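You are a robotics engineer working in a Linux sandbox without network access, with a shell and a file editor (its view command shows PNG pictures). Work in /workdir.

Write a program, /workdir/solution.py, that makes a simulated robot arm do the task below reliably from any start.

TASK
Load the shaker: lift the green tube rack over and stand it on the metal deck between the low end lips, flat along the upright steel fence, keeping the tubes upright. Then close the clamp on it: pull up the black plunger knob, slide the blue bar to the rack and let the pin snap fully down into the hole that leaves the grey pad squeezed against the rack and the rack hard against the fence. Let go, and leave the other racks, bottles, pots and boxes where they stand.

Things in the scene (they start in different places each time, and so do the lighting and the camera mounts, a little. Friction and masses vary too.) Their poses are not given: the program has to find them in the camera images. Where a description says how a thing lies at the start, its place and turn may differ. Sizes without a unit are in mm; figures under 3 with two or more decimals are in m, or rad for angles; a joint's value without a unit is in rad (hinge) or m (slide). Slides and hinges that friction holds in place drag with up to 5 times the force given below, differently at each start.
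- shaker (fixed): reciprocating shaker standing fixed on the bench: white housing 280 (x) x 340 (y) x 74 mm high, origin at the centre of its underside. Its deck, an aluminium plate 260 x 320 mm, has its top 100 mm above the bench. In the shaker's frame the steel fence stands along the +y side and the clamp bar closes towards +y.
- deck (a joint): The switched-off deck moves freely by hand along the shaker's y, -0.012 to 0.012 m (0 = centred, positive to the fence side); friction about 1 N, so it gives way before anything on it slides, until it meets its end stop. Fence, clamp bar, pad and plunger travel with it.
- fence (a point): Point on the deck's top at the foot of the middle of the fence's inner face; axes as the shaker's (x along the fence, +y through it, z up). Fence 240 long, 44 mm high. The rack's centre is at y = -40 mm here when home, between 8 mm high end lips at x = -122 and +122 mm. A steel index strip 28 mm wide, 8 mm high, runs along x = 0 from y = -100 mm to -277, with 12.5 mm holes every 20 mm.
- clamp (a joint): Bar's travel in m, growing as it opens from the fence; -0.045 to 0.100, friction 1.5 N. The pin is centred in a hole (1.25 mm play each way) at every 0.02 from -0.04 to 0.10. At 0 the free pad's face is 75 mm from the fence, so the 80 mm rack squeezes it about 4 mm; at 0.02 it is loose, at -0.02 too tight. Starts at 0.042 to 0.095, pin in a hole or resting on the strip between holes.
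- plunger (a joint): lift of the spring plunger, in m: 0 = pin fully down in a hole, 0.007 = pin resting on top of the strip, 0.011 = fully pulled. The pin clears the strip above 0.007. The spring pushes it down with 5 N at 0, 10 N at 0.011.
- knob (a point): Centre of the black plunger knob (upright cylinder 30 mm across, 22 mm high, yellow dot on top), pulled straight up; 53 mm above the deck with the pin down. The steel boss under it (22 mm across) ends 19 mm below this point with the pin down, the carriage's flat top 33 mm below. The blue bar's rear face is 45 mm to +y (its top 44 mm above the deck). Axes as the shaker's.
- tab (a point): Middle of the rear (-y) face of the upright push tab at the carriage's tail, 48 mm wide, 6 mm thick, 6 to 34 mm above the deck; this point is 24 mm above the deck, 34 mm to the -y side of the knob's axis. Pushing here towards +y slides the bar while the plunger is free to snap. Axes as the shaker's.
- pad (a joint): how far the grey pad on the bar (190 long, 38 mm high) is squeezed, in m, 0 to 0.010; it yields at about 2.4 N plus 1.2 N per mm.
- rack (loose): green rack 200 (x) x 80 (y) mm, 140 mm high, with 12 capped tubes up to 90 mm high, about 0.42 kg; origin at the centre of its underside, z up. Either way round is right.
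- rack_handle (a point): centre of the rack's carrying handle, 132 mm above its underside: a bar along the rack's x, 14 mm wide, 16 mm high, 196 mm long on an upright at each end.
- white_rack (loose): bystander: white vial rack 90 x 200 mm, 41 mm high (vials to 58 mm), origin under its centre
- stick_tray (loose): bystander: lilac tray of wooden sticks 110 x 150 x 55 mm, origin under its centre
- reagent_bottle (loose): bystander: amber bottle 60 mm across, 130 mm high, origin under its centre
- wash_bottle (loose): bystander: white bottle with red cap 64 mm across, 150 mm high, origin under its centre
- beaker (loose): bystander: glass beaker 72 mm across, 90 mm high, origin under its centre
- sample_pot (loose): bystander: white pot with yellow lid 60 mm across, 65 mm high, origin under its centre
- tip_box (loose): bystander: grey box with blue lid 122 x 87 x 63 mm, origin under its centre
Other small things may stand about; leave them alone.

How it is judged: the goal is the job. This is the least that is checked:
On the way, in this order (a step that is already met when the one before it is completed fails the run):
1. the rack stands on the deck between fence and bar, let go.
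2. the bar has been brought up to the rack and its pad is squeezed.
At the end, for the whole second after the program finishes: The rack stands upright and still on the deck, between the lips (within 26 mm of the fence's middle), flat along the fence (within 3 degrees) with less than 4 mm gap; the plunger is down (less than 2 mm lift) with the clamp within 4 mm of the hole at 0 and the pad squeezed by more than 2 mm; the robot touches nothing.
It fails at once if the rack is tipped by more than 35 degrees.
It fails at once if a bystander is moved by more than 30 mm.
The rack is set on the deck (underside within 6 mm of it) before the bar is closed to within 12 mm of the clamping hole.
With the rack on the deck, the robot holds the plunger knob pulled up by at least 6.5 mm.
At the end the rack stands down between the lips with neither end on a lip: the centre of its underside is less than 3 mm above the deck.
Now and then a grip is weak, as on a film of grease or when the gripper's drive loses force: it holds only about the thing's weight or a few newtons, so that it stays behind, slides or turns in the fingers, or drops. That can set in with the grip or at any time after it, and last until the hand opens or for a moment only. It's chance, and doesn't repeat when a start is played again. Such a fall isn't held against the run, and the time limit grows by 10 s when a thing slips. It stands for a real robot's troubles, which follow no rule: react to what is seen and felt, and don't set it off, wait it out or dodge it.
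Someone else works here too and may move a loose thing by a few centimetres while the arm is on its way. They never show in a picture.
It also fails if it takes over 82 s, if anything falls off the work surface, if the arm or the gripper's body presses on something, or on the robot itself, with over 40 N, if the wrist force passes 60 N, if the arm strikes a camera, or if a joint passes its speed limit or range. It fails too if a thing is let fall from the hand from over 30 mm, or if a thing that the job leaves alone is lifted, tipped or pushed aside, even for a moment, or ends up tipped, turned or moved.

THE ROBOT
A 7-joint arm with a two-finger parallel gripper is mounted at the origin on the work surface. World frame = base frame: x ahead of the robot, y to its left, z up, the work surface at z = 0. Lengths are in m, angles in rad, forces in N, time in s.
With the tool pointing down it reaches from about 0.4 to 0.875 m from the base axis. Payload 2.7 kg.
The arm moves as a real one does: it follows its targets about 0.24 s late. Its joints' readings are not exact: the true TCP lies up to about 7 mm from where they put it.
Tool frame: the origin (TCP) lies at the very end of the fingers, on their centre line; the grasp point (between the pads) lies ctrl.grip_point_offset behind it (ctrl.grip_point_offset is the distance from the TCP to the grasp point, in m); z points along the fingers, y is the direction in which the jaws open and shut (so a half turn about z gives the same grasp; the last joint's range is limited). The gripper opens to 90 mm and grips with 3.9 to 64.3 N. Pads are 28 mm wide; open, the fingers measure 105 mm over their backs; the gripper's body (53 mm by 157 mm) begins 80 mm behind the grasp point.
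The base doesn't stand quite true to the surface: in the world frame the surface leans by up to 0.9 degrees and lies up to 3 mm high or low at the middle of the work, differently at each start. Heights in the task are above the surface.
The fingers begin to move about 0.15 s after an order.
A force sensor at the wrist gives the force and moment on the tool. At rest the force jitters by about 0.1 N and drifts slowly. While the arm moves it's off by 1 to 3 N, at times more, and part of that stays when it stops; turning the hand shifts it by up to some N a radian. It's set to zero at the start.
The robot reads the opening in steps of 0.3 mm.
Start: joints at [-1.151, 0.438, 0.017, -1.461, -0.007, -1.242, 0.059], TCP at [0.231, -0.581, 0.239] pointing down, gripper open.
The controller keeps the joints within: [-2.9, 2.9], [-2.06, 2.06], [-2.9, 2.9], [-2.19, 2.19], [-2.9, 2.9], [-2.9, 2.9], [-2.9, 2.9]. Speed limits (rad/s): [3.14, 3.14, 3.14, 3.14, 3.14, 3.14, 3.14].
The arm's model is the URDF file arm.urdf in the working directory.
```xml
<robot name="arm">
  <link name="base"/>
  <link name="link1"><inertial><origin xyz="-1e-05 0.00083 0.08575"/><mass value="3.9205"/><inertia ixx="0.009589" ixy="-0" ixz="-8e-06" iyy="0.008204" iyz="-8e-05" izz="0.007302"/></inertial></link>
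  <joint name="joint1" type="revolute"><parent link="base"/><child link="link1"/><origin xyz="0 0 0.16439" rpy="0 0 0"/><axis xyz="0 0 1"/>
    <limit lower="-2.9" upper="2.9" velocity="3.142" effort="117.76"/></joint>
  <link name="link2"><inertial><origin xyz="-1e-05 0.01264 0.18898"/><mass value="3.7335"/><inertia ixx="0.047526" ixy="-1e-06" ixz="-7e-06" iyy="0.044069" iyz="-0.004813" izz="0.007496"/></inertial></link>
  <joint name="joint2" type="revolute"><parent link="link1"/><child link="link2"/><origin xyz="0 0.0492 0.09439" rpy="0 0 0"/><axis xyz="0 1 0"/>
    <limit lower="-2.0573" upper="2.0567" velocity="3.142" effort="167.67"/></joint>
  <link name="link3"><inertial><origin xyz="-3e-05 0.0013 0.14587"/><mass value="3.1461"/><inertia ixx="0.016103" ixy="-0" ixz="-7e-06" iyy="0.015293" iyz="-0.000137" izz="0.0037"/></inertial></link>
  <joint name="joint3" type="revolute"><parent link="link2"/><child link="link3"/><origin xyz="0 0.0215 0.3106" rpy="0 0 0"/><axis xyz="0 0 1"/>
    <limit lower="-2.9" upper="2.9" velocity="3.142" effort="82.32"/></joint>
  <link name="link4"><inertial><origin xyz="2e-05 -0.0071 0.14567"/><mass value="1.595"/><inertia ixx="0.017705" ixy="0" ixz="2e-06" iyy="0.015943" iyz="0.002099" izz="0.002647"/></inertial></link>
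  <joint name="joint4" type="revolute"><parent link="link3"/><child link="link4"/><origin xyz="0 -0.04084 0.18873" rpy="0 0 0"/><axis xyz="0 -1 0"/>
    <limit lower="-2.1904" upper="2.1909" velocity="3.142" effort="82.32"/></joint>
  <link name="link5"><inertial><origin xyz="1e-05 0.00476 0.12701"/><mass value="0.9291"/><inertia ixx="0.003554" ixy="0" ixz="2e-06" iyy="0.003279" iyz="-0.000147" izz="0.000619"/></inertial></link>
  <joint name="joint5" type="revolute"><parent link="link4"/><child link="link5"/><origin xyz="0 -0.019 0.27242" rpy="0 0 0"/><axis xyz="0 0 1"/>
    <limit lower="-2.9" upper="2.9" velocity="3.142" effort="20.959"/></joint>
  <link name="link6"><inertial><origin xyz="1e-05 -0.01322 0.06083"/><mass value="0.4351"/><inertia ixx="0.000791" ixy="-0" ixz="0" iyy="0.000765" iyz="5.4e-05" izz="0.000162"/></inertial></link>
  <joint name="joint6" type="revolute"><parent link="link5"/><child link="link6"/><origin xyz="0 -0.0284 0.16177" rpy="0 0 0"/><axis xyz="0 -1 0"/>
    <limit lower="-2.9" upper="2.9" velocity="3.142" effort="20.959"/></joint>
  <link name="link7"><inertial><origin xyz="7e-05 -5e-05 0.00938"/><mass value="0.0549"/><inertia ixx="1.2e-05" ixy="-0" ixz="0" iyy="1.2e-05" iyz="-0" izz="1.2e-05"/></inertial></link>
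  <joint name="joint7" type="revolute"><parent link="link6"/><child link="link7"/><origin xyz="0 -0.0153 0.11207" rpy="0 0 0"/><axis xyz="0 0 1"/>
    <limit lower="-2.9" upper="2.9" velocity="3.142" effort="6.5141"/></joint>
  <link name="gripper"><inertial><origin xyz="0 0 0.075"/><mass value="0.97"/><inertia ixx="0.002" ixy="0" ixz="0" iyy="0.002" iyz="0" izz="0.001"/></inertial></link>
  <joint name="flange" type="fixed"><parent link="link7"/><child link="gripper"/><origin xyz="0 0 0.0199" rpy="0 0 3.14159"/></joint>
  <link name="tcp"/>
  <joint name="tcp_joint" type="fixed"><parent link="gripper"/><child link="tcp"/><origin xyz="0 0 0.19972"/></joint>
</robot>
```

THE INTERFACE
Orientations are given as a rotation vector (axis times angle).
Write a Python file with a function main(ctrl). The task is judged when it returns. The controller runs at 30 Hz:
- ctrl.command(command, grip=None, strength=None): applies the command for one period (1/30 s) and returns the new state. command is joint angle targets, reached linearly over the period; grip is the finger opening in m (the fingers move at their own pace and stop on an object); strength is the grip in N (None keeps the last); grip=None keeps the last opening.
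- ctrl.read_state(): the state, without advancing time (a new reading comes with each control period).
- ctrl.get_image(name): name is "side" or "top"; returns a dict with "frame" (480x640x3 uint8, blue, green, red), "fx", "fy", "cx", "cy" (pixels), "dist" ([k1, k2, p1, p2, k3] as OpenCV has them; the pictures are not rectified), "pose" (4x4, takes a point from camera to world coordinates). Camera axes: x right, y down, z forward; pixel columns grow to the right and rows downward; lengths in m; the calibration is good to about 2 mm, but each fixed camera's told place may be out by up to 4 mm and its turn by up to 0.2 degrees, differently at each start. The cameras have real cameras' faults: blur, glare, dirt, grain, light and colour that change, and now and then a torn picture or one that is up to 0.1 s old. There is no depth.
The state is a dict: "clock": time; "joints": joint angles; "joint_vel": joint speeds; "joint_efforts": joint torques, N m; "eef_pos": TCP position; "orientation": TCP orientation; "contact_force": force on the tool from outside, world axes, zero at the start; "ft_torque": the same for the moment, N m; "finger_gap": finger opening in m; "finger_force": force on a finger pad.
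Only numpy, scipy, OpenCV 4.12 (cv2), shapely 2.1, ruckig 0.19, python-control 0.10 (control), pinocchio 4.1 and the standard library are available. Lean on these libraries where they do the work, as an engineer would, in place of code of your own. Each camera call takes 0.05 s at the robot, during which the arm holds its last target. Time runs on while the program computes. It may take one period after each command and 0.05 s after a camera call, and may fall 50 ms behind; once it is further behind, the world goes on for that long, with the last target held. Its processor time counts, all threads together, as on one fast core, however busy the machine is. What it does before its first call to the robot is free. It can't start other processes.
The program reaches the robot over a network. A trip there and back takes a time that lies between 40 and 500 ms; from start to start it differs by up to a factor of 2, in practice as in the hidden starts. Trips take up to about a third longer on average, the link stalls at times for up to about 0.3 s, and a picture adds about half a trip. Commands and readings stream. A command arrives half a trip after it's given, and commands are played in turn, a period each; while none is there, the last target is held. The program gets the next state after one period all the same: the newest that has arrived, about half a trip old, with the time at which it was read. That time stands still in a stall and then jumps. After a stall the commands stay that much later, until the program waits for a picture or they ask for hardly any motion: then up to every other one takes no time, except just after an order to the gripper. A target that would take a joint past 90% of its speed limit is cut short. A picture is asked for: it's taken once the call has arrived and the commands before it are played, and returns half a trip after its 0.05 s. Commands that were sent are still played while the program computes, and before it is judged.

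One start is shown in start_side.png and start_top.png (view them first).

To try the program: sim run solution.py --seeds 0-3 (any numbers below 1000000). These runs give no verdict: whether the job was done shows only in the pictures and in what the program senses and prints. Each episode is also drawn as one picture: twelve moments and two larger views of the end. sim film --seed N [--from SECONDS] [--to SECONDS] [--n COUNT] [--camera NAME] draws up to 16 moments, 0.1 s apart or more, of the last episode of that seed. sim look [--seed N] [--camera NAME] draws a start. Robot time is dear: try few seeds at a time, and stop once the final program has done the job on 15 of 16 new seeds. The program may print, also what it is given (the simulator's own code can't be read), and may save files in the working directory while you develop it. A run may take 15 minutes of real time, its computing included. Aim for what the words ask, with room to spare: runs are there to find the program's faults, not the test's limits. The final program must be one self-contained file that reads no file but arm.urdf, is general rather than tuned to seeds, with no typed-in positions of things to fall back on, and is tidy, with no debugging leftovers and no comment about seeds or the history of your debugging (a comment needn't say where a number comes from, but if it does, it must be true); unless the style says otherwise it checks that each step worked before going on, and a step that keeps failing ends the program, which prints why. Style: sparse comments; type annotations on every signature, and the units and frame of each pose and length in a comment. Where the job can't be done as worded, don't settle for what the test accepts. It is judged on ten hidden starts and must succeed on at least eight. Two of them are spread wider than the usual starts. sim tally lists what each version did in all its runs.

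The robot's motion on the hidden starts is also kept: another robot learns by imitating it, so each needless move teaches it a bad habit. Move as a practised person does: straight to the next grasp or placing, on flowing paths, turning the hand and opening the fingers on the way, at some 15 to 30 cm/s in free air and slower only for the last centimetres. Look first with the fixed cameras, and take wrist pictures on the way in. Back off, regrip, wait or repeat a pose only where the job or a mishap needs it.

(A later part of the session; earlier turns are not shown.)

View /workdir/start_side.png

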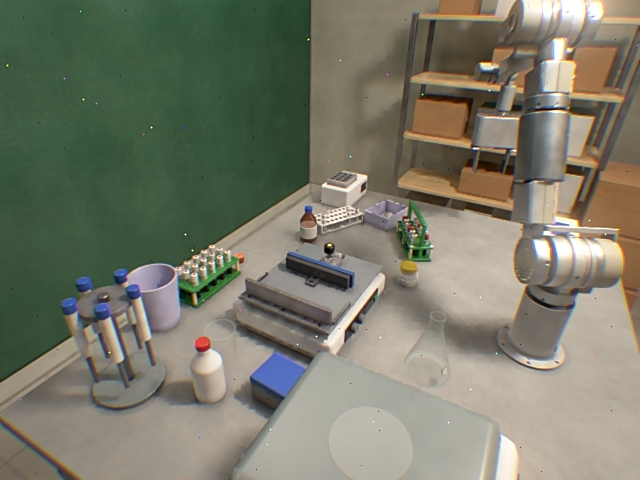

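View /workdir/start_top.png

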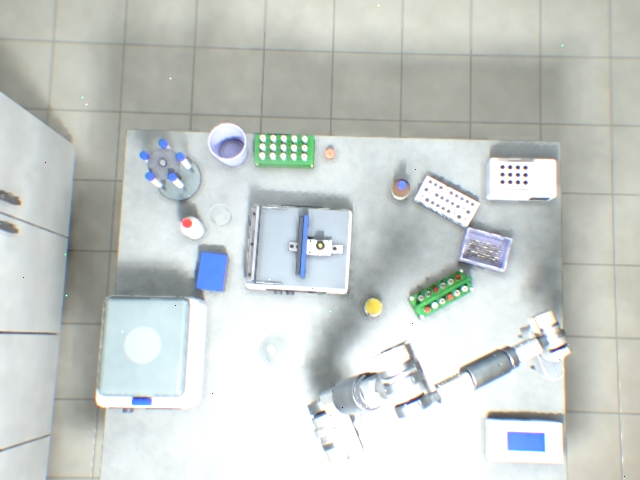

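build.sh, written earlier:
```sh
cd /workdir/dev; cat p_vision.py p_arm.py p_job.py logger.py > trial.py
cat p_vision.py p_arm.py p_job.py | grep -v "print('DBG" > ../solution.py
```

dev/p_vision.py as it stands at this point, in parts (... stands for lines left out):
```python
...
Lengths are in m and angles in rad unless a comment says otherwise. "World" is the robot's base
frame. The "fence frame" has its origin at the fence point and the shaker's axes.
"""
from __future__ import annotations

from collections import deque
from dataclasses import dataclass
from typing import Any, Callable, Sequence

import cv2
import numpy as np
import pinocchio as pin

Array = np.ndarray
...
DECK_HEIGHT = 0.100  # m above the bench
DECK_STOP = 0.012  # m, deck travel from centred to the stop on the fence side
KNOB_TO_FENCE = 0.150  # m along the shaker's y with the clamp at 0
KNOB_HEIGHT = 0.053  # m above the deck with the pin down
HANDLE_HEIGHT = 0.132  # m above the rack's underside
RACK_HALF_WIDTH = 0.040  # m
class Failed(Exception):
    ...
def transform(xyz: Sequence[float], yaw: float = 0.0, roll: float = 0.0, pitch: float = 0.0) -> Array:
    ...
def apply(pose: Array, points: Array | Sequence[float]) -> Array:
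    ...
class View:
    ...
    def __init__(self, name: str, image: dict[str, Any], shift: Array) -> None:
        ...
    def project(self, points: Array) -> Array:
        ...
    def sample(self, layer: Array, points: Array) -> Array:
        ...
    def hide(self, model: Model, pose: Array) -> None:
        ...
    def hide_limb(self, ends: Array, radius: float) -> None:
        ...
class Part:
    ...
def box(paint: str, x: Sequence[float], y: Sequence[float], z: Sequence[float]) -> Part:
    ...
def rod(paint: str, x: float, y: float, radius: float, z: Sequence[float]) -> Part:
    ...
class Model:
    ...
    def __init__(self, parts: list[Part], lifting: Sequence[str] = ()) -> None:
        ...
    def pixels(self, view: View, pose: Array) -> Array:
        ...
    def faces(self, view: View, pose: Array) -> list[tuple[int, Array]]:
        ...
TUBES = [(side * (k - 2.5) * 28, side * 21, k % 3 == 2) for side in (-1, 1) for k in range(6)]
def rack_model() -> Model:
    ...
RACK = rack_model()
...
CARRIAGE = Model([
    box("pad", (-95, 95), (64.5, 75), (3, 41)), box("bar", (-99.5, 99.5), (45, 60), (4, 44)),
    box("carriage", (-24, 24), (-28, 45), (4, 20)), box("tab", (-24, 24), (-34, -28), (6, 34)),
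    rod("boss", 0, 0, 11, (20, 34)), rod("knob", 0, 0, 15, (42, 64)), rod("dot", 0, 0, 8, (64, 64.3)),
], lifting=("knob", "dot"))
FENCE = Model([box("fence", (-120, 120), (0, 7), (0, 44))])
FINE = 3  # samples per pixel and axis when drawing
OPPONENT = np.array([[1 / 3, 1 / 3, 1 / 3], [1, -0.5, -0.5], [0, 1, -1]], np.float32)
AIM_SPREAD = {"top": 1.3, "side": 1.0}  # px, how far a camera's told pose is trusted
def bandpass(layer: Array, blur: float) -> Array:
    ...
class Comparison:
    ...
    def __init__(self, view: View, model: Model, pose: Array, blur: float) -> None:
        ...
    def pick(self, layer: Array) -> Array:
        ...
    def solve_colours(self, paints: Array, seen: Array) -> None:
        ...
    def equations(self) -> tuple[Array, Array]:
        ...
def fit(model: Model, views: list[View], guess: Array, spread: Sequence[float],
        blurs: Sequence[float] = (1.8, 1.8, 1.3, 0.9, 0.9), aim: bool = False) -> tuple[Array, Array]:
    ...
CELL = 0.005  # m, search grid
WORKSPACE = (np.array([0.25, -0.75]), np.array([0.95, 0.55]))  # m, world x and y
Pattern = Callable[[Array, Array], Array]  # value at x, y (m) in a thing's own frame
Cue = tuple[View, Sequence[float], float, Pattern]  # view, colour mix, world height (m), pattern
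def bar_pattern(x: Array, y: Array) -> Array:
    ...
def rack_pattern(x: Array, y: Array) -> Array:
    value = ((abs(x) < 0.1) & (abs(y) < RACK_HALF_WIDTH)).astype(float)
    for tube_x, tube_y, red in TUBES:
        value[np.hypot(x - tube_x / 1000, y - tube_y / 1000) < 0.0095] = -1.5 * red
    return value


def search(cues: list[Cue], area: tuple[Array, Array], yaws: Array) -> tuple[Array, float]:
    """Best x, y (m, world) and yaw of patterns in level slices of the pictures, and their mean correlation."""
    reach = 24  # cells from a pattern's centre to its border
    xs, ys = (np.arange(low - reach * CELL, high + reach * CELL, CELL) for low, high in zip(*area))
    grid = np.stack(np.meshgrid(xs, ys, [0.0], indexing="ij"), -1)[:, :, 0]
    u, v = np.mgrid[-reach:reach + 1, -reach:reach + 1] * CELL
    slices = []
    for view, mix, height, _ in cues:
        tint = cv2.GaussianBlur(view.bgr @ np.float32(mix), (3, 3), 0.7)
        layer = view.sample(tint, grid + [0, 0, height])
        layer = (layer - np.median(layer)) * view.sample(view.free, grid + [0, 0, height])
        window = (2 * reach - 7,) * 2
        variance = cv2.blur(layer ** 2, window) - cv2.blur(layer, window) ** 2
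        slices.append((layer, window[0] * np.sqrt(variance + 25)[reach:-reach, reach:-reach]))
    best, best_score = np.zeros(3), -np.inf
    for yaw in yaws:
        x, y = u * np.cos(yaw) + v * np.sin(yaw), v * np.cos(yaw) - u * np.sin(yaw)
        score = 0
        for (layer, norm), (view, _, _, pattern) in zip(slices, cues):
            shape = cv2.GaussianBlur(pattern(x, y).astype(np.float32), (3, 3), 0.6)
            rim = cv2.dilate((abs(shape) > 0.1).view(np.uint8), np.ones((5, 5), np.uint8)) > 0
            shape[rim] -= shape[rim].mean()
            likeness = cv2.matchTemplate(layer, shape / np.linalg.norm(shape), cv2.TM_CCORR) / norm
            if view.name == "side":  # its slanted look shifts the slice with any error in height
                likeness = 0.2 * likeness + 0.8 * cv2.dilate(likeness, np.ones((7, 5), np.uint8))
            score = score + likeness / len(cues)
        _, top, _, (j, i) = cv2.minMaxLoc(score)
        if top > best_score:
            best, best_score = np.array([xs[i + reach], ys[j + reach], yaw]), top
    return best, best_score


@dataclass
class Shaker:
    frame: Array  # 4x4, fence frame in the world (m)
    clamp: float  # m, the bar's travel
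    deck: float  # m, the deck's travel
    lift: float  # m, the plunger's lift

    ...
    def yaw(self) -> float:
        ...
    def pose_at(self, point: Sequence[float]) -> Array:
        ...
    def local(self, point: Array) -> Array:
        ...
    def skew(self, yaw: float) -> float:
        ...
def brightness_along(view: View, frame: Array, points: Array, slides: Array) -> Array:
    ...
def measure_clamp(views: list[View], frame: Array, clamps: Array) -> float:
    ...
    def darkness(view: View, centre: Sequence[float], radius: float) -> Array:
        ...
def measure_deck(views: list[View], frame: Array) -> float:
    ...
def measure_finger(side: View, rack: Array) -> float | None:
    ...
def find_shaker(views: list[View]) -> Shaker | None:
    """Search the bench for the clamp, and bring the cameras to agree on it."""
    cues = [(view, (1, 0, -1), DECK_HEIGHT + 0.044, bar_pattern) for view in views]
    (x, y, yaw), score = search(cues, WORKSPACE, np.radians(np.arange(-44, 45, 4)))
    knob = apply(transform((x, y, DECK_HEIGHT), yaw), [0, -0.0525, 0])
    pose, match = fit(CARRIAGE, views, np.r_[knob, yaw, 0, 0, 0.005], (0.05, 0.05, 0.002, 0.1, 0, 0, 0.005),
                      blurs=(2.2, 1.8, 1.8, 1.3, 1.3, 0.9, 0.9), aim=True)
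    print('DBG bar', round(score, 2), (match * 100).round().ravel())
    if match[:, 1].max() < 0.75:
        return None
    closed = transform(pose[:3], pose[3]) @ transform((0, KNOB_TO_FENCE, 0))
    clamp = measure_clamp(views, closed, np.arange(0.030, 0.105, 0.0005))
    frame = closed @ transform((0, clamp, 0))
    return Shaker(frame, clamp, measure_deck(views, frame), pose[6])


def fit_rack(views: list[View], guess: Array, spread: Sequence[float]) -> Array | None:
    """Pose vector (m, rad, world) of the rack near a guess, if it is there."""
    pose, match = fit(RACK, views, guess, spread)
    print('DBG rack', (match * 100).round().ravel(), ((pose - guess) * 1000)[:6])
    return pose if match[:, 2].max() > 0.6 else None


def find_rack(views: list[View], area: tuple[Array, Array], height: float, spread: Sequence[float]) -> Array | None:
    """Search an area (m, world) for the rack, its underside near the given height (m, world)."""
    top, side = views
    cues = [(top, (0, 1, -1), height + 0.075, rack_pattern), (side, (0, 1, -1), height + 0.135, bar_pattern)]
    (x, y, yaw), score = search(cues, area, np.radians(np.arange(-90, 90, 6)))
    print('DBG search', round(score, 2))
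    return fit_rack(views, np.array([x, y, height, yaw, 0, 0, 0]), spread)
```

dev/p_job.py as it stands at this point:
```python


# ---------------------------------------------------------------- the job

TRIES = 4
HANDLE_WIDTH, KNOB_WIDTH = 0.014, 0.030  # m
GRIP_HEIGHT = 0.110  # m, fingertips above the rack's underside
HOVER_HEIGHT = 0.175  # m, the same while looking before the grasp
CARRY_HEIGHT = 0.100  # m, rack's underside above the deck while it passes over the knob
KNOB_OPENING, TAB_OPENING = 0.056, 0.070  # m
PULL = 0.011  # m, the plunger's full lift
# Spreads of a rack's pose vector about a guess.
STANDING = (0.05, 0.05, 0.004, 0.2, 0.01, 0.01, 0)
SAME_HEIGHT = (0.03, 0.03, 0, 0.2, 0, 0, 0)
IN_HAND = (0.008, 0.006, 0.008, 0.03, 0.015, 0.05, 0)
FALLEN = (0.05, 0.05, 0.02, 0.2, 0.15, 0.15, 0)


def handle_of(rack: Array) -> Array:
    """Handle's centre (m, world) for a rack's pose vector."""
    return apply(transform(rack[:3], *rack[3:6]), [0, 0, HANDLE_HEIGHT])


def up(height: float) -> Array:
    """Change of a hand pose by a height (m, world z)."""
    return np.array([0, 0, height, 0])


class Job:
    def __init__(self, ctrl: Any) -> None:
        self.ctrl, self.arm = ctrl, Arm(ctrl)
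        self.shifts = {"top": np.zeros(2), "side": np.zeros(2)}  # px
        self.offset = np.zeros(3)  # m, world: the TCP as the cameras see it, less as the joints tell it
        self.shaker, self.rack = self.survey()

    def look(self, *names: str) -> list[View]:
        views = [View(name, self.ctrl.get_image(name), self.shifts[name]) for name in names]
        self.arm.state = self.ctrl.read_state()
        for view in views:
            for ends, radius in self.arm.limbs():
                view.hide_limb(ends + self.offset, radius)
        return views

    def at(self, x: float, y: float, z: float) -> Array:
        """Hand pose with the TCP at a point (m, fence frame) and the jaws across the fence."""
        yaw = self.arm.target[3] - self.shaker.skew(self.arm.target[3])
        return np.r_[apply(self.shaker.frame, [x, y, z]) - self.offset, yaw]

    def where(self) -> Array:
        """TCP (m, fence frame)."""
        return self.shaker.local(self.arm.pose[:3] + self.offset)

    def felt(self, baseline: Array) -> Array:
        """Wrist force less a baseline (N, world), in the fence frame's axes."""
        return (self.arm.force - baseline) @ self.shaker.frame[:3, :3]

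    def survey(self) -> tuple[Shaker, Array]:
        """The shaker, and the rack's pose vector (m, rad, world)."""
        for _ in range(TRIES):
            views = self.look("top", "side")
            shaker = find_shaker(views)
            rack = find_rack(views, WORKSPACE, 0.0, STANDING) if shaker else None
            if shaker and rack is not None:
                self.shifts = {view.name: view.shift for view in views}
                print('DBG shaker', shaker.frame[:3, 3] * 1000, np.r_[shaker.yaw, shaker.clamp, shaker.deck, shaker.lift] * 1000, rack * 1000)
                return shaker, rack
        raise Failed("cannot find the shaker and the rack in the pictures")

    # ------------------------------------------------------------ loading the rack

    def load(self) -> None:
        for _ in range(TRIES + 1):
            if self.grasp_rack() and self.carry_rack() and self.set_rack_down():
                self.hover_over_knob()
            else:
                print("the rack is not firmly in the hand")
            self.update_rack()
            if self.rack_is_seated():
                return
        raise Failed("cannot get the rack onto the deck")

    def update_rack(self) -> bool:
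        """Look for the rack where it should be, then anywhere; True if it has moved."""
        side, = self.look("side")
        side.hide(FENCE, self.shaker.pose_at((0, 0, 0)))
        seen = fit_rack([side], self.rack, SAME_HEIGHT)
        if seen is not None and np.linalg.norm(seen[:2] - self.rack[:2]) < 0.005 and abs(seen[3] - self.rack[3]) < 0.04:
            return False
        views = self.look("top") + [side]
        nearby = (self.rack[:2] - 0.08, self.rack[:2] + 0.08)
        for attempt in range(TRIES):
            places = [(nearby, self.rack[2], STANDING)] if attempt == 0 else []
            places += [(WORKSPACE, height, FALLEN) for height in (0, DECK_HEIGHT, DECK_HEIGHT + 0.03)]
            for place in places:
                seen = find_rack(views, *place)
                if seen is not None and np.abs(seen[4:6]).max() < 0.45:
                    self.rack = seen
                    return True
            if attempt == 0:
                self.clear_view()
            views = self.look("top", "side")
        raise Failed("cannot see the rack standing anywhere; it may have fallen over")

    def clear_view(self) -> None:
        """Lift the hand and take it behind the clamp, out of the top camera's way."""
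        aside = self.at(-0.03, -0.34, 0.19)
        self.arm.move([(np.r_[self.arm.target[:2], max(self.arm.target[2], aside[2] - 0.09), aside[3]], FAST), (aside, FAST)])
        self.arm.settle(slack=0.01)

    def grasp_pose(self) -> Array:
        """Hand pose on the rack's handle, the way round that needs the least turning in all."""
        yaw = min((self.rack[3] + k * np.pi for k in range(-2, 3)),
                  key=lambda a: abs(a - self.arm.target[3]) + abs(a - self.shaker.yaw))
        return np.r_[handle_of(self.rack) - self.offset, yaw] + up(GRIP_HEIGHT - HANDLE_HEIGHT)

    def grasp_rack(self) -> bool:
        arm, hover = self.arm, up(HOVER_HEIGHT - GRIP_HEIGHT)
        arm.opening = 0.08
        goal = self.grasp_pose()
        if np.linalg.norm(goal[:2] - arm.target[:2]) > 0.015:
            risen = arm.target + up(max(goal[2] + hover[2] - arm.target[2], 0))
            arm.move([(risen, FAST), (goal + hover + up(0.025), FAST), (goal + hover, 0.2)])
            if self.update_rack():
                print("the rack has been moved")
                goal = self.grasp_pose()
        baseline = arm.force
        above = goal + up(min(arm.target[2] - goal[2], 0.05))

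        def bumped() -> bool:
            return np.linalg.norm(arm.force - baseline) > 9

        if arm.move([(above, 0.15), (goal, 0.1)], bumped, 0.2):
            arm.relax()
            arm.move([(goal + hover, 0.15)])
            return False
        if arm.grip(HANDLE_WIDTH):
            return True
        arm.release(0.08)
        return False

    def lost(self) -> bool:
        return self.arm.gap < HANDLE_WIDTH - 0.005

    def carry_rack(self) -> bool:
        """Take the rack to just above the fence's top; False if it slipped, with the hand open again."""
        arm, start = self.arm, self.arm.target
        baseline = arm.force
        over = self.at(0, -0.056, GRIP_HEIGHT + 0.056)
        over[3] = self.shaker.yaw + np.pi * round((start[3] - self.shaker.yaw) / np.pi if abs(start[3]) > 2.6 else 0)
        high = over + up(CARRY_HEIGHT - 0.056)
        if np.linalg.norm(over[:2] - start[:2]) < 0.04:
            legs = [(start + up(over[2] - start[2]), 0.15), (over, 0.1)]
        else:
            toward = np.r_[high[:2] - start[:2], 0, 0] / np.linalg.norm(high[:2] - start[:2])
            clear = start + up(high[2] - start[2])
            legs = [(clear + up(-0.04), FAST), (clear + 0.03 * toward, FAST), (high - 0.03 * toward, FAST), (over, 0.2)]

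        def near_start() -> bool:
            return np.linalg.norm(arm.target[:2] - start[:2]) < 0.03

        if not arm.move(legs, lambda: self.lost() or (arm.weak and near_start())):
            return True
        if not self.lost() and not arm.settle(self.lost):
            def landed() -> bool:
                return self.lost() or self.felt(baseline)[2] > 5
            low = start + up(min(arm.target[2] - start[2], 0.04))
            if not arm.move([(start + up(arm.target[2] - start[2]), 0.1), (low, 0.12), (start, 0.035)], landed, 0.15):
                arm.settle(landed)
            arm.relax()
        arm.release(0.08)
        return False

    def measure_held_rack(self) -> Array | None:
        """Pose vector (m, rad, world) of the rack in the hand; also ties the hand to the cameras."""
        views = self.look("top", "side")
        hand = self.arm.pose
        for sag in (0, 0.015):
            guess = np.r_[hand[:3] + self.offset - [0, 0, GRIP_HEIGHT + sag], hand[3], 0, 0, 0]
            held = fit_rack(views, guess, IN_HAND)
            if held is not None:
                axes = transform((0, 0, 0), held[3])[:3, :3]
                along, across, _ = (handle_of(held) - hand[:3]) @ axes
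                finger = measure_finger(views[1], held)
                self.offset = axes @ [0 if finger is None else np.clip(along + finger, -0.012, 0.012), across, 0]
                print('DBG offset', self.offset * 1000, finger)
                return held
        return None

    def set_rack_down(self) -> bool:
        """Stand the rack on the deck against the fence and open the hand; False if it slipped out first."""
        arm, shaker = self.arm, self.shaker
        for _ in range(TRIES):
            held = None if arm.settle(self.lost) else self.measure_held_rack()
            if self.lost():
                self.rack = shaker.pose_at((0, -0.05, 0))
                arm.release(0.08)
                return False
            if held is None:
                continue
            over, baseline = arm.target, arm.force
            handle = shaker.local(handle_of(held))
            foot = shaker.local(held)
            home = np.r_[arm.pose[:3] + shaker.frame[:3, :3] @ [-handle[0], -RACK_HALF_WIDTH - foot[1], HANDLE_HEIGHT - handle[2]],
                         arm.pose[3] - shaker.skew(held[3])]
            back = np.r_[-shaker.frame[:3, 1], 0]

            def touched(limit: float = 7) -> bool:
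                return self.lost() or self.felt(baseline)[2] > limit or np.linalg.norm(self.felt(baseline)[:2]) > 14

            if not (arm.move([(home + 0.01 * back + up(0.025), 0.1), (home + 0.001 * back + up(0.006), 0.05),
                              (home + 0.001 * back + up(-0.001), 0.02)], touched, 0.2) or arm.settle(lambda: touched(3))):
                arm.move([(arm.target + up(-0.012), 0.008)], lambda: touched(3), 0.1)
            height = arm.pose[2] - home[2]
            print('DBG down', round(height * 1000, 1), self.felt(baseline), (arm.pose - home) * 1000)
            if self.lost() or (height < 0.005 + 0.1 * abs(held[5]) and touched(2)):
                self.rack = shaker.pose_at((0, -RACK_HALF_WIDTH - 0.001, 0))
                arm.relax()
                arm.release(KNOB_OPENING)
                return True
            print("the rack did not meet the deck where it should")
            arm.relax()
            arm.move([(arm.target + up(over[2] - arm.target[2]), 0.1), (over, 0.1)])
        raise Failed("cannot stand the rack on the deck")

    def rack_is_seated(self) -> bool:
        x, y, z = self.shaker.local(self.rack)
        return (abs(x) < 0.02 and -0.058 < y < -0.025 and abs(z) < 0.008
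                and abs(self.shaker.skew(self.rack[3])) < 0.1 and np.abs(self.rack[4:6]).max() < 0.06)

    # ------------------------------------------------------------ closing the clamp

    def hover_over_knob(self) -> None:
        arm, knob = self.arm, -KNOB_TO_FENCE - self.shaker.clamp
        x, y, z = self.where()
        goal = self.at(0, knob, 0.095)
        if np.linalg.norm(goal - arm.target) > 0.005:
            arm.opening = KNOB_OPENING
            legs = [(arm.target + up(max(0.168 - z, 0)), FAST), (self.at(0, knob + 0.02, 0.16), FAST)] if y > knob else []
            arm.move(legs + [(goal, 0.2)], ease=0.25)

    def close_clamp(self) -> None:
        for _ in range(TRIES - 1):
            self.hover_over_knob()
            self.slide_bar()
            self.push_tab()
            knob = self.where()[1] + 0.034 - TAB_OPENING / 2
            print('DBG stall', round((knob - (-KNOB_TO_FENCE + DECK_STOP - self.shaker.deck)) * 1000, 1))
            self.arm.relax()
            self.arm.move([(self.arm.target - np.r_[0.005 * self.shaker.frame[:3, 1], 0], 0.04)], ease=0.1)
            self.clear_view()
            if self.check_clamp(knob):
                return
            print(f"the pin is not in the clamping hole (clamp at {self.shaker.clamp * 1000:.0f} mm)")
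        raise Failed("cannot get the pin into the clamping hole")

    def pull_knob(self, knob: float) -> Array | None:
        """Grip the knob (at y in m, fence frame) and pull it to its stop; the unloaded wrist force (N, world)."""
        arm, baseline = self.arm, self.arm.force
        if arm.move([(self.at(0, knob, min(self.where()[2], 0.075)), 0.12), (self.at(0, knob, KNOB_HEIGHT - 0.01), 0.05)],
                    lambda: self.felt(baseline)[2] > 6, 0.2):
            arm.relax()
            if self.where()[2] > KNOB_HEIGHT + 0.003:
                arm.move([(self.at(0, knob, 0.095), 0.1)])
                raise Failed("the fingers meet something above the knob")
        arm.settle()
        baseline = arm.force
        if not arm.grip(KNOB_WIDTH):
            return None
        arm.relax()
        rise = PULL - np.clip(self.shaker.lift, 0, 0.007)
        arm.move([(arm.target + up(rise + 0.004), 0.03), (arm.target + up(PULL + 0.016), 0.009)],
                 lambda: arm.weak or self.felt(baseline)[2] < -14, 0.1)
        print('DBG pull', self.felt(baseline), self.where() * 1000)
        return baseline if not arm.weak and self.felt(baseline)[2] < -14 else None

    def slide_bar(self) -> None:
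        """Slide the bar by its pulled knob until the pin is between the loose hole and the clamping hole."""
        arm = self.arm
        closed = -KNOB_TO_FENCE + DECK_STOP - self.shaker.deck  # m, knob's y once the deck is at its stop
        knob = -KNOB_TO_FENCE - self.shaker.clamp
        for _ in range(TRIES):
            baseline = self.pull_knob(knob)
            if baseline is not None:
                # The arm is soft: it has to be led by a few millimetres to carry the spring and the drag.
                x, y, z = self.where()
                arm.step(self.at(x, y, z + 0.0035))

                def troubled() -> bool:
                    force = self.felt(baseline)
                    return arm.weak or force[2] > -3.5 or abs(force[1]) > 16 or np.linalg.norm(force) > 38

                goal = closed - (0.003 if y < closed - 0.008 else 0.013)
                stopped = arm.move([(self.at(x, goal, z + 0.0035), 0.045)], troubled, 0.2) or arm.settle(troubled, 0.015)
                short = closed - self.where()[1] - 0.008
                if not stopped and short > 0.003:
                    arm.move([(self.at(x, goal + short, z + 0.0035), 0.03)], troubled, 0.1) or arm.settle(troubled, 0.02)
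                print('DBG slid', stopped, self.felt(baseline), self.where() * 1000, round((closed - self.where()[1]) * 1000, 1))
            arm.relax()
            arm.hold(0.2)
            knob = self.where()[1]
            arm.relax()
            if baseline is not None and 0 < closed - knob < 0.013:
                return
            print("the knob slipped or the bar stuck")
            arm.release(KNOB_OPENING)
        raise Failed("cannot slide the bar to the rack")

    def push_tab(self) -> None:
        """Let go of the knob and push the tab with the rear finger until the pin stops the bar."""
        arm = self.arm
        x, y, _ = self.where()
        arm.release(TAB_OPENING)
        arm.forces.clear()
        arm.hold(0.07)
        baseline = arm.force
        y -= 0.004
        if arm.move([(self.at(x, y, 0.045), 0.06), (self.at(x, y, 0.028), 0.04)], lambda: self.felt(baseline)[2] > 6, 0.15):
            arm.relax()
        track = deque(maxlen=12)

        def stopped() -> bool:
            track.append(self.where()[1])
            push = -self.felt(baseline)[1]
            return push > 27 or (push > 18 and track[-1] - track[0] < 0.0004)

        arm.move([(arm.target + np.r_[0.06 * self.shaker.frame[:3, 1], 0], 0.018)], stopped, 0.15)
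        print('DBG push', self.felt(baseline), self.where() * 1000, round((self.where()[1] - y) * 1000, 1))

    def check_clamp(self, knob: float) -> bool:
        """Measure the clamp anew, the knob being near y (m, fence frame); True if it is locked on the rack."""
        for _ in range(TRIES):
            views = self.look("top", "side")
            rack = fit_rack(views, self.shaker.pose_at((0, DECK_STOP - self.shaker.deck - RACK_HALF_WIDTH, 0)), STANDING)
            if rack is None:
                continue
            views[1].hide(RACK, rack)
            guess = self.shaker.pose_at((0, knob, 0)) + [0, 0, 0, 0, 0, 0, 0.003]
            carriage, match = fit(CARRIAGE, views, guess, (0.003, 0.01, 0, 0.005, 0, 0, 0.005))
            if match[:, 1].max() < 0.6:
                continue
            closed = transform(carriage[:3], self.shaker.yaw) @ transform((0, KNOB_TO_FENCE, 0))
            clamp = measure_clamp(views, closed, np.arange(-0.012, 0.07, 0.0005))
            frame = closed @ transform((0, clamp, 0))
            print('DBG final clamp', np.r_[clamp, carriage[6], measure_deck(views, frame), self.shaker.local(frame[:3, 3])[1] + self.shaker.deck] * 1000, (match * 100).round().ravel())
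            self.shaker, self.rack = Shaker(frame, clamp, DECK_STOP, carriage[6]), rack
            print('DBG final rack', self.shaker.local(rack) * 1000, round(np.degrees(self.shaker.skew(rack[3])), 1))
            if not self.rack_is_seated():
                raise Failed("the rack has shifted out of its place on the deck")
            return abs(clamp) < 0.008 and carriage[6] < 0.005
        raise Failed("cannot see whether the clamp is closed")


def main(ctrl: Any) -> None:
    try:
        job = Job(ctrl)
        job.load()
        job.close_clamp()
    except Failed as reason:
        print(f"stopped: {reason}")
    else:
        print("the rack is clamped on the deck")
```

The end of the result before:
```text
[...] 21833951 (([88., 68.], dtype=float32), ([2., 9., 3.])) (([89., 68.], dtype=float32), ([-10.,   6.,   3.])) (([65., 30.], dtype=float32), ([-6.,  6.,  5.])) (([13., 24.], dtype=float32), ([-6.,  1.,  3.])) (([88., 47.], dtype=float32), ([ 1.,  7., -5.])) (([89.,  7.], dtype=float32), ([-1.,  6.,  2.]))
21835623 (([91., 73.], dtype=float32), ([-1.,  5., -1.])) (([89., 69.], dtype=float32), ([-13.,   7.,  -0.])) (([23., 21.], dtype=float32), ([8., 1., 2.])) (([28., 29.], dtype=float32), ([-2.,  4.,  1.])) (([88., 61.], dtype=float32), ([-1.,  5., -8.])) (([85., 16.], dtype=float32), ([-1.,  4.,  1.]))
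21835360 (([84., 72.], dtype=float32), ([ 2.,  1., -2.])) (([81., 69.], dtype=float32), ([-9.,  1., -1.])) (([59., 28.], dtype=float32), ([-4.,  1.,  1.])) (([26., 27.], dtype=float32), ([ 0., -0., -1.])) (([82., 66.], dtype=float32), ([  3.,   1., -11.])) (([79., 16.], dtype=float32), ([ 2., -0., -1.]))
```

```bash
cd /workdir/dev; python - <<'E'
def sub(s,a,b):
    assert s.count(a)==1,(a,s.count(a));return s.replace(a,b)
s=open('p_vision.py').read()
s=sub(s,"Any, Callable, Sequence","Any, Callable, Iterable, Sequence")
s=s[:s.index("def fit_rack")]+'''def fit_rack(views: list[View], guesses: Iterable[Array], spread: Sequence[float], least: float = 0.5) -> Array | None:
    """Pose vector (m, rad, world) of the rack from the first good guess, or the best one that matches at least so well."""
    best = None
    for guess in guesses:
        pose, match = fit(RACK, views, guess, spread)
        weights = [(2 if view.name == "side" else 1) * m.any() + 1e-9 for view, m in zip(views, match)]
        score = np.average(match[:, 2], weights=weights)
        print('DBG rack', round(score, 2), (match[:, 2] * 100).round(), ((pose - guess) * 1000)[:6])
        if score > 0.66:
            return pose
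        if score > least:
            best, least = pose, score
    return best


def spot_rack(views: list[View], area: tuple[Array, Array], height: float) -> Array:
    """Rough pose vector of the rack in an area (m, world), its underside taken to be at a height (m, world)."""
    top, side = views
    cues = [(top, (0, 1, -1), height + 0.075, rack_pattern), (side, (0, 1, -1), height + 0.135, bar_pattern)]
    x, y, yaw = search(cues, area, np.radians(np.arange(-90, 90, 6)))
    return np.array([x, y, height, yaw, 0, 0, 0])
'''
s=sub(s,"(x, y, yaw), score = search","x, y, yaw = search")
s=sub(s,"round(score, 2), (match * 100)","(match * 100)")
s=sub(s,"yaws: Array) -> tuple[Array, float]:","yaws: Array) -> Array:")
s=sub(s,"of patterns in level slices of the pictures, and their mean correlation.","of patterns, by correlation with level slices of the pictures.")
s=sub(s,"return best, best_score","return best")
s=sub(s,"    lift: float  # m, the plunger's lift\n","")
s=sub(s,"measure_deck(views, frame), pose[6])","measure_deck(views, frame))")
open('p_vision.py','w').write(s)

s=open('p_job.py').read()
s=sub(s,"find_rack(views, WORKSPACE, 0.0, STANDING) if","fit_rack(views, [spot_rack(views, WORKSPACE, 0.0)], STANDING) if")
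s=sub(s,", shaker.lift]","]")
s=sub(s,"FALLEN = (0.05, 0.05, 0.02,","FALLEN = (0.05, 0.05, 0.01,")
a=s.index("        seen = fit_rack([side]");b=s.index("    def clear_view")
s=s[:a]+'''        seen = fit_rack([side], [self.rack], SAME_HEIGHT, least=0.6)
        if seen is not None and np.linalg.norm(seen[:2] - self.rack[:2]) < 0.005 and abs(seen[3] - self.rack[3]) < 0.04:
            return False
        views = self.look("top") + [side]
        nearby = (self.rack[:2] - 0.08, self.rack[:2] + 0.08)
        seen = fit_rack(views, [spot_rack(views, nearby, self.rack[2])], STANDING, least=0.6)
        self.rack = self.search_rack() if seen is None else seen
        return True

    def search_rack(self) -> Array:
        """Pose vector (m, rad, world) of the rack, be it on the bench, the deck or the clamp."""
        self.clear_view()
        for _ in range(TRIES):
            views = self.look("top", "side")
            heights = (0, DECK_HEIGHT, DECK_HEIGHT + 0.025)
            seen = fit_rack(views, (spot_rack(views, WORKSPACE, height) for height in heights), FALLEN)
            if seen is not None:
                return seen
        raise Failed("cannot see the rack standing anywhere; it may have fallen over")

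'''+s[b:]
s=sub(s,'''        aside = self.at(-0.03, -0.34, 0.19)
        self.arm.move([(np.r_[self.arm.target[:2], max(self.arm.target[2], aside[2] - 0.09), aside[3]], FAST), (aside, FAST)])
''','''        aside = self.at(0, -0.32, 0.18)
        risen = self.arm.target + up(max(aside[2] - 0.055 - self.arm.target[2], 0))
        self.arm.move([(risen, FAST), (aside, FAST)])
''')
s=sub(s,'''        baseline = arm.force
        above = goal''','''        arm.hold(0.5 * (arm.gap < 0.07), lambda: arm.gap > 0.07)
        baseline = arm.force
        above = goal''')
s=sub(s,'''        over[3] = self.shaker.yaw + np.pi * round((start[3] - self.shaker.yaw) / np.pi if abs(start[3]) > 2.6 else 0)
''','')
s=sub(s,'''        yaw = self.arm.target[3] - self.shaker.skew(self.arm.target[3])
        return np.r_[apply(self.shaker.frame, [x, y, z]) - self.offset, yaw]''','''        return np.r_[apply(self.shaker.frame, [x, y, z]) - self.offset, self.shaker.yaw]''')
a=s.index("        for sag in (0, 0.015)");b=s.index("    def set_rack_down")
s=s[:a]+'''        frame = transform(hand[:3] + self.offset - [0, 0, GRIP_HEIGHT], hand[3])
        slips = [(along, 0, -sag) for sag in (0, 0.014) for along in (0, 0.012, -0.012, 0.026, -0.026)] + [(0, 0, -0.026)]
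        held = fit_rack(views, (np.r_[apply(frame, slip), hand[3], 0, 0, 0] for slip in slips), IN_HAND)
        if held is not None:
            along, across, _ = (handle_of(held) - hand[:3]) @ frame[:3, :3]
            finger = measure_finger(views[1], held)
            self.offset = frame[:3, :3] @ [0 if finger is None else np.clip(along + finger, -0.012, 0.012), across, 0]
            print('DBG offset', self.offset * 1000, finger)
        return held

'''+s[b:]
s=sub(s,"(home + 0.001 * back + up(0.006), 0.05),","(home + 0.001 * back + up(0.008), 0.05),")
s=sub(s,"(home + 0.001 * back + up(-0.001), 0.02)]","(home + up(0.001), 0.02)]")
s=sub(s,"height < 0.005 + 0.1","height < 0.008 + 0.1")
s=sub(s,'''            self.arm.move([(self.arm.target - np.r_[0.005 * self.shaker.frame[:3, 1], 0], 0.04)], ease=0.1)
''','''            self.arm.move([(self.arm.target - np.r_[0.004 * self.shaker.frame[:3, 1], 0] + up(0.004), 0.04)], ease=0.1)
''')
s=sub(s,"KNOB_HEIGHT - 0.01)","KNOB_HEIGHT - 0.008)")
s=sub(s,'''        arm.settle()
        baseline = arm.force
        if not arm.grip''','''        baseline = arm.force
        arm.hold(0.1)
        if not arm.grip''')
a=s.index("        rise = PULL");b=s.index("    def slide_bar")
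s=s[:a]+'''
        def done() -> bool:
            return arm.weak or self.felt(baseline)[2] < -14

        if not arm.move([(arm.target + up(0.008), 0.03), (arm.target + up(PULL + 0.015), 0.01)], done, 0.1):
            arm.hold(0.5, done)
        print('DBG pull', self.felt(baseline), self.where() * 1000)
        return baseline if done() and not arm.weak else None

'''+s[b:]
s=sub(s,"self.at(x, y, 0.028)","self.at(x, y, 0.031)")
s=sub(s,'''        track = deque(maxlen=12)
''','''        track: list[tuple[float, float]] = []  # s; m, the TCP's y in the fence frame
''')
s=sub(s,'''            track.append(self.where()[1])
''','''            now, here = arm.state["clock"], self.where()[1]
            track.append((now, here))
''')
s=sub(s,"(push > 18 and track[-1] - track[0] < 0.0004)","(push > 18 and here - np.interp(now - 0.3, *zip(*track)) < 0.0003)")
s=sub(s,"fit_rack(views, self.shaker.pose_at((0, DECK_STOP - self.shaker.deck - RACK_HALF_WIDTH, 0)), STANDING)","fit_rack(views, [self.shaker.pose_at((along, knob + KNOB_TO_FENCE - RACK_HALF_WIDTH - gap, 0)) for gap in (0, -0.02)], STANDING)")
s=sub(s,'''        for _ in range(TRIES):
            views = self.look("top", "side")
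            rack = fit''','''        along = self.shaker.local(self.rack)[0]
        for _ in range(TRIES):
            views = self.look("top", "side")
            rack = fit''')
s=sub(s,"Shaker(frame, clamp, DECK_STOP, carriage[6])","Shaker(frame, clamp, DECK_STOP)")
open('p_job.py','w').write(s)
E
sh build.sh; cd ..; sim run dev/trial.py --seeds 4-11 | cut -c1-170 | grep -v -E "DBG (bar|notch)|printed|drawn"
```

```text
seed 4: ran (28.51 s, 0.43 s of it while the program computed)
  peaks (forces smoothed over 0.04 s; joint_speed as a share of its limit): {'wrist_N': 33.6, 'joint_speed': 0.17}
    0.5 DBG rack 0.79 [88. 75.] [ -1.2   1.2   0.8 -30.7  -3.6   5. ]
    0.5 DBG shaker [616.  254.9  99.7] [-209.8   71.5   10.5] [ 553.8 -398.8    0.8 -554.3   -3.6    5.     0. ]
    3.0 DBG rack 0.72 [72.] [ 1.5 -0.7 -0.   5.3 -0.   0. ]
    9.7 DBG rack 0.68 [87. 58.] [-1.  -2.   0.1 -0.5 -9.9  7.8]
    9.7 DBG offset [-2.7 -0.3  0. ] -0.002999999999999961
    12.3 DBG down -0.8 [-0.3 -1.4  3.5] [ 0.4 -0.7 -0.8 -0.8]
    14.7 DBG rack 0.62 [62.] [-2.   3.  -0.  -4.9 -0.   0. ]
    18.0 DBG pull [ 10.7   1.  -14.8] [  -0.4 -221.5   49.4]
    20.3 DBG slid False [  9.6  -5.1 -13.5] [  -0.1 -157.8   49.1] 9.3
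    24.0 DBG push [ -2.6 -20.9   1.8] [  -1.5 -144.5   28.5] 16.5
    24.0 DBG stall 3.0
    27.0 DBG rack 0.71 [90. 62.] [-1.  -1.3 -2.5 -2.8 -2.7  5.7]
    27.0 DBG final clamp [ 0.5 -0.2 12.  12.9] [52. 91. 46. 54. 85. 42.]
    27.0 DBG final rack [ -1.4 -39.4  -2.5] -0.2
    27.0 the rack is clamped on the deck
    LOG 22083684
seed 5: ran (27.67 s, 0.79 s of it while the program computed)
  peaks (forces smoothed over 0.04 s; joint_speed as a share of its limit): {'wrist_N': 32.21, 'joint_speed': 0.23}
    0.5 DBG rack 0.81 [86. 78.] [  3.    1.7  -3.1 -45.8  11.1   3. ]
    0.5 DBG shaker [593.5 252.1  99.5] [-109.1   94.5   -8.5] [  508.   -388.3    -3.1 -1511.8    11.1     3.      0. ]
    3.1 DBG rack 0.78 [78.] [ 0.6  0.9 -0.   4.7  0.   0. ]
    9.3 DBG rack 0.8 [90. 75.] [-0.8  0.  -1.5  2.5 12.7 12. ]
    9.3 DBG offset [-0.4 -1.7  0. ] -0.0009999999999999593
    11.0 DBG down 3.5 [-1.  -0.9  4.2] [ 0.6 -0.5  3.5 -0.2]
    13.3 DBG rack 0.69 [69.] [ 2.2 -1.8 -0.   2.3  0.  -0. ]
    16.5 DBG pull [  9.7  -1.4 -14.8] [  -0.3 -245.3   49.4]
    19.8 DBG slid False [  7.2  -4.8 -10.4] [   0.  -139.1   50. ] 9.6
    23.3 DBG push [ -3.8 -24.8   3.1] [  -1.9 -125.    28.8] 17.5
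    23.3 DBG stall 3.5
    26.1 DBG rack 0.76 [92. 69.] [ 0.9 -1.  -0.1  1.3  8.2 -0. ]
    26.1 DBG final clamp [ 1.5  0.9 12.  13.5] [50. 88. 46. 69. 79. 51.]
    26.1 DBG final rack [  1.  -38.9  -0.1] 0.1
    26.1 the rack is clamped on the deck
    LOG 22077902
seed 6: ran (26.54 s, 0.48 s of it while the program computed)
  peaks (forces smoothed over 0.04 s; joint_speed as a share of its limit): {'wrist_N': 32.53, 'joint_speed': 0.2}
    0.4 DBG rack 0.8 [91. 74.] [  1.1  -1.7   0.5 -10.6  -7.7   0.8]
    0.4 DBG shaker [572.4 237.8  99.9] [-55.4  48.5   3.5] [  426.1  -216.7     0.5 -1162.5    -7.7     0.8     0. ]
    3.2 DBG rack 0.84 [84.] [ -2.2  -1.   -0.  -10.2  -0.    0. ]
    8.8 DBG rack 0.75 [87. 69.] [-5.7 -3.   0.9  2.2 -2.   5.7]
    8.8 DBG offset [ 1.1 -3.1  0. ] 0.006000000000000047
    11.1 DBG down 1.4 [-0.4 -0.6  3.8] [ 0.3 -0.1  1.4 -0. ]
    13.4 DBG rack 0.76 [76.] [-0.6  2.3 -0.  10.6 -0.   0. ]
    16.7 DBG pull [ 10.8   2.  -14.7] [  -0.3 -198.2   49.3]
    18.7 DBG slid False [ 11.2  -5.  -14.2] [   0.3 -150.7   49.4] 9.2
    22.2 DBG push [ -0.9 -23.4   3.7] [  -0.7 -138.2   29.4] 16.0
    22.2 DBG stall 2.3
    25.0 DBG rack 0.77 [93. 69.] [-0.5 -1.  -1.4 -5.   9.   2.5]
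    25.0 DBG final clamp [ 0.5  2.4 11.5 11.6] [45. 83. 34. 71. 82. 40.]
    25.0 DBG final rack [ -0.8 -38.3  -1.4] -0.3
    25.0 the rack is clamped on the deck
    LOG 22077498
seed 7: ran (26.34 s, 0.47 s of it while the program computed)
  peaks (forces smoothed over 0.04 s; joint_speed as a share of its limit): {'wrist_N': 32.65, 'joint_speed': 0.31}
    0.4 DBG rack 0.83 [95. 77.] [  1.6   1.8  -3.6  27.5  -6.2 -10.1]
    0.4 DBG shaker [588.5 274.4  99.2] [-134.6   66.5    4.5] [ 466.6 -193.2   -3.6 1284.1   -6.2  -10.1    0. ]
    3.3 DBG rack 0.75 [75.] [ 0.7 -0.  -0.   8.1  0.  -0. ]
    9.1 DBG rack 0.71 [86. 63.] [-1.7 -0.3 -1.   1.7  2.3 18. ]
    9.1 DBG offset [ 4.5 -1.5  0. ] 0.004000000000000045
    10.7 DBG down 4.2 [-1.1 -0.4  3.7] [ 0.4 -0.   4.2  0.2]
    13.2 DBG rack 0.69 [69.] [ 1.5  0.6  0.  -6.7  0.  -0. ]
    16.3 DBG pull [  9.9   0.4 -15.1] [  -0.4 -216.7   49.4]
    18.7 DBG slid False [  8.2  -4.8 -10.3] [   0.1 -151.7   50.2] 9.2
    21.9 DBG push [ -2.4 -18.6   2.7] [  -1.5 -141.6   29. ] 13.5
    21.9 DBG stall -0.1
    24.8 DBG rack 0.74 [93. 65.] [ 0.9 -0.4 -0.2 -0.9 18.3 -6.4]
    24.8 DBG final clamp [ 1.5 -0.6 11.5 10.1] [64. 92. 46. 66. 82. 56.]
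    24.8 DBG final rack [  0.2 -38.5  -0.2] -0.1
    24.8 the rack is clamped on the deck
    LOG 22076677
seed 8: ran (53.28 s, 1.07 s of it while the program computed)
  peaks (forces smoothed over 0.04 s; joint_speed as a share of its limit): {'wrist_N': 36.08, 'joint_speed': 0.34}; upsets: ['rack was moved 16 mm at 3.5 s']
    0.3 DBG rack 0.81 [87. 78.] [-2.   3.3  1.9 18.2 -4.7 -2.6]
    0.3 DBG shaker [530.9 265.8 100.1] [147.   67.5 -10. ] [ 568.  -206.7    1.9  855.9   -4.7   -2.6    0. ]
    3.6 DBG rack 0.73 [73.] [12.7  4.8  0.  11.   0.   0. ]
    3.9 DBG rack 0.78 [87. 74.] [-0.9 -2.2 -0.5 18.8 -2.7  1.4]
    3.9 the rack has been moved
    9.6 DBG rack 0.75 [87. 70.] [-4.5 -1.2 -0.1 -0.   9.7 16.2]
    9.6 DBG offset [-3.2 -2.3  0. ] -0.0009999999999999593
    11.8 DBG down 1.0 [-0.6 -0.4  3.6] [ 0.5 -0.3  1.  -0.4]
    14.1 DBG rack 0.79 [79.] [-1.1  2.4 -0.  11.2  0.   0. ]
    17.2 DBG pull [ 10.3  -1.7 -15.3] [  -0.2 -217.4   49.4]
    20.0 DBG slid False [ 16.1  -3.  -18.5] [   0.3 -135.5   49.4] 7.5
    23.3 DBG push [  8.6 -18.7   2.1] [   0.3 -127.7   30.5] 11.3
    23.3 DBG stall -0.7
    26.3 DBG rack 0.81 [88. 78.] [-0.2  0.2 -1.9 -2.7  5.7  3.9]
    26.3 DBG final clamp [-0.5  5.5  9.   8.7] [45. 89. 48. 61. 60. 40.]
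    26.3 DBG final rack [ -0.  -37.1  -1.9] -0.2
    26.3 the pin is not in the clamping hole (clamp at -0 mm)
    31.8 DBG pull [ 10.   -5.4 -15.3] [  -0.3 -149.8   56.4]
    32.8 DBG slid False [  4.4   1.5 -10. ] [  -0.2 -157.6   55.1] 7.6
    36.1 DBG push [  5.6 -19.8   3.1] [  -0.4 -146.3   30.4] 15.9
    36.1 DBG stall 2.7
    38.9 DBG rack 0.82 [89. 78.] [-0.   0.1 -1.9 -2.7  4.5  4. ]
    38.9 DBG final clamp [-0.5  5.2  9.5 12.2] [48. 89. 46. 66. 60. 39.]
    38.9 DBG final rack [ -0.1 -37.5  -1.9] -0.2
    38.9 the pin is not in the clamping hole (clamp at -0 mm)
    44.2 DBG pull [ 10.   -5.9 -14.9] [  -0.3 -150.7   56.5]
    45.3 DBG slid False [  5.    1.4 -10.8] [  -0.2 -159.4   56.2] 9.4
    48.9 DBG push [  3.9 -23.6   5.2] [  -0.6 -146.4   30.3] 17.7
    48.9 DBG stall 2.6
    51.8 DBG rack 0.82 [89. 78.] [-0.1  0.1 -1.9 -3.   5.5  4. ]
    51.8 DBG final clamp [-0.5  5.3  9.  11.9] [48. 89. 48. 63. 61. 40.]
    51.8 DBG final rack [ -0.  -37.3  -1.9] -0.2
    51.8 the pin is not in the clamping hole (clamp at -0 mm)
    51.8 stopped: cannot get the pin into the clamping hole
    LOG 22195654
seed 9: ran (55.18 s, 0.98 s of it while the program computed)
  peaks (forces smoothed over 0.04 s; joint_speed as a share of its limit): {'wrist_N': 35.12, 'joint_speed': 0.17}; upsets: ['rack was moved 22 mm at 2.7 s']
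    0.5 DBG rack 0.84 [81. 86.] [-1.6 -2.9 -4.7 28.4 -4.8  7.3]
    0.5 DBG shaker [566.5 236.4  99.9] [152.4  75.   -4. ] [ 573.4 -367.9   -4.7 -181.    -4.8    7.3    0. ]
    3.0 DBG rack 0.34 [34.] [-7.2 11.1 -0.   2.  -0.   0. ]
    3.3 DBG rack 0.83 [78. 86.] [ 1.1  4.9  0.5 36.9 -3.7  6.2]
    3.3 the rack has been moved
    9.9 DBG rack 0.81 [80. 81.] [-3.5  3.8  1.3  9.2  6.4 11.7]
    9.9 DBG offset [0.1 3.5 0. ] 0.0020000000000000434
    13.2 DBG down -5.7 [-0.6 -4.8  3.7] [ 0.2 -0.1 -5.7 -0.3]
    15.8 DBG rack 0.77 [77.] [-3.6  5.3 -0.  -9.4  0.   0. ]
    16.1 DBG rack 0.78 [81. 77.] [-1.1  0.9 -4.1 39.4 11.6  7.9]
    19.5 DBG pull [  9.8  -0.6 -14.1] [  -0.4 -224.8   49.5]
    22.3 DBG slid False [ 8.2 -5.8 -9.7] [   1.3 -143.7   48.3] 9.7
    25.7 DBG push [  6.  -23.6  -5.5] [   1.7 -134.6   30.7] 12.6
    25.7 DBG stall -1.6
    28.8 DBG rack 0.77 [78. 77.] [-0.1  0.4 -5.  -9.7 14.2  8.6]
    28.8 DBG final clamp [ 9.5  4.1 12.  17.5] [47. 73. 26. 48. 51. 54.]
    28.8 DBG final rack [ -1.3 -46.6  -5. ] -0.6
    28.8 the pin is not in the clamping hole (clamp at 10 mm)
    34.3 DBG pull [ 10.   -3.4 -15.1] [  -0.2 -159.8   56.4]
    35.1 DBG slid False [  8.1 -13.7 -17. ] [  -0.1 -159.3   56.4] 9.3
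    38.3 DBG push [  3.9 -25.1  -4.1] [   0.2 -156.    30.7] 6.8
    38.3 DBG stall -7.0
    41.3 DBG rack 0.77 [78. 77.] [ -0.1   0.3  -5.  -10.3  14.    8.7]
    41.3 DBG final clamp [ 9.   4.2  9.5 11.7] [47. 71. 29. 47. 53. 53.]
    41.3 DBG final rack [ -0.7 -46.4  -5. ] -0.6
    41.3 the pin is not in the clamping hole (clamp at 9 mm)
    46.7 DBG pull [ 10.4  -1.9 -14.6] [  -0.3 -159.7   56.4]
    47.5 DBG slid False [  8.5 -12.8 -17.6] [  -0.2 -159.3   56.5] 9.3
    50.7 DBG push [  0.9 -27.3  -2.9] [   0.1 -155.6   30.8] 7.6
    50.7 DBG stall -6.6
    53.6 DBG rack 0.77 [77. 77.] [ -0.1   0.4  -5.  -10.3  15.4   9.1]
    53.6 DBG final clamp [ 9.5  3.7 12.  12.3] [46. 79. 25. 47. 51. 53.]
    53.6 DBG final rack [ -1.5 -46.5  -5. ] -0.6
    53.6 the pin is not in the clamping hole (clamp at 10 mm)
    53.6 stopped: cannot get the pin into the clamping hole
    LOG 22196796
seed 10: ran (27.97 s, 0.63 s of it while the program computed)
  peaks (forces smoothed over 0.04 s; joint_speed as a share of its limit): {'wrist_N': 31.56, 'joint_speed': 0.21}
    0.5 DBG rack 0.79 [85. 76.] [  0.6   4.2   1.4 -41.9  -2.3  10.3]
    0.5 DBG shaker [611.  227.4 100.2] [-175.    92.5   -1. ] [ 440.6 -430.8    1.4 -146.6   -2.3   10.3    0. ]
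    2.8 DBG rack 0.74 [74.] [ 0.2 -0.5 -0.  13.3 -0.   0. ]
    9.6 DBG rack 0.71 [88. 62.] [-1.5  1.6 -0.7  1.4  6.9 17. ]
    9.6 DBG offset [-1.4  0.6  0. ] -0.00199999999999996
    11.3 DBG down 2.9 [ 0.1 -0.7  3.4] [ 0.4 -0.3  2.9 -0.4]
    13.8 DBG rack 0.73 [73.] [-1.5  2.9 -0.   5.3 -0.   0. ]
    16.9 DBG pull [ 10.   -0.4 -14.2] [  -0.3 -243.1   49.4]
    20.0 DBG slid False [  8.3  -5.6 -11.9] [   0.2 -146.8   49.8] 9.8
    23.4 DBG push [ -1.7 -24.4   3.2] [  -1.6 -134.2   28.8] 16.1
    23.4 DBG stall 1.8
    26.5 DBG rack 0.78 [93. 71.] [-1.3 -0.  -2.3 -2.7  8.8  9.4]
    26.5 DBG final clamp [ 1.5 -0.4 12.  12.4] [63. 93. 50. 73. 86. 54.]
    26.5 DBG final rack [ -1.9 -38.8  -2.3] -0.2
    26.5 the rack is clamped on the deck
    LOG 22148331
seed 11: ran (27.94 s, 0.47 s of it while the program computed)
  peaks (forces smoothed over 0.04 s; joint_speed as a share of its limit): {'wrist_N': 35.0, 'joint_speed': 0.19}
    0.5 DBG rack 0.7 [61. 75.] [-1.9  0.3 -0.6  1.6 -1.1  0.1]
    0.5 DBG shaker [568.4 256.   98.4] [-233.1   73.5    7. ] [ 408.1 -274.7   -0.6 -940.9   -1.1    0.1    0. ]
    2.9 DBG rack 0.76 [76.] [-0.9  0.7 -0.  -4.3 -0.  -0. ]
    9.2 DBG rack 0.7 [77. 66.] [-0.7 -0.4 -0.2 -8.6 -7.1  1. ]
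    9.2 DBG offset [-1.3  0.7  0. ] -0.0009999999999999593
    11.7 DBG down -0.2 [-0.1 -1.7  4. ] [ 0.2 -0.3 -0.2 -0.1]
    14.2 DBG rack 0.73 [73.] [-1.1  4.1 -0.  -1.7 -0.   0. ]
    17.3 DBG pull [  9.5   1.8 -15.8] [  -0.4 -223.7   49.4]
    19.9 DBG slid False [  9.1  -7.  -16.1] [   0.  -155.8   49.2] 10.8
    23.4 DBG push [  0.7 -22.    3.6] [  -1.3 -144.7   28.9] 14.7
    23.4 DBG stall -0.7
    26.4 DBG rack 0.76 [81. 74.] [-0.3 -1.8 -2.2 -5.2 -8.1  1.6]
    26.4 DBG final clamp [-1.   0.2 10.5  9.1] [57. 75. 35. 46. 82. 38.]
    26.4 DBG final rack [ -0.9 -39.6  -2.2] -0.3
    26.4 the rack is clamped on the deck
    LOG 22152484
8 run
```

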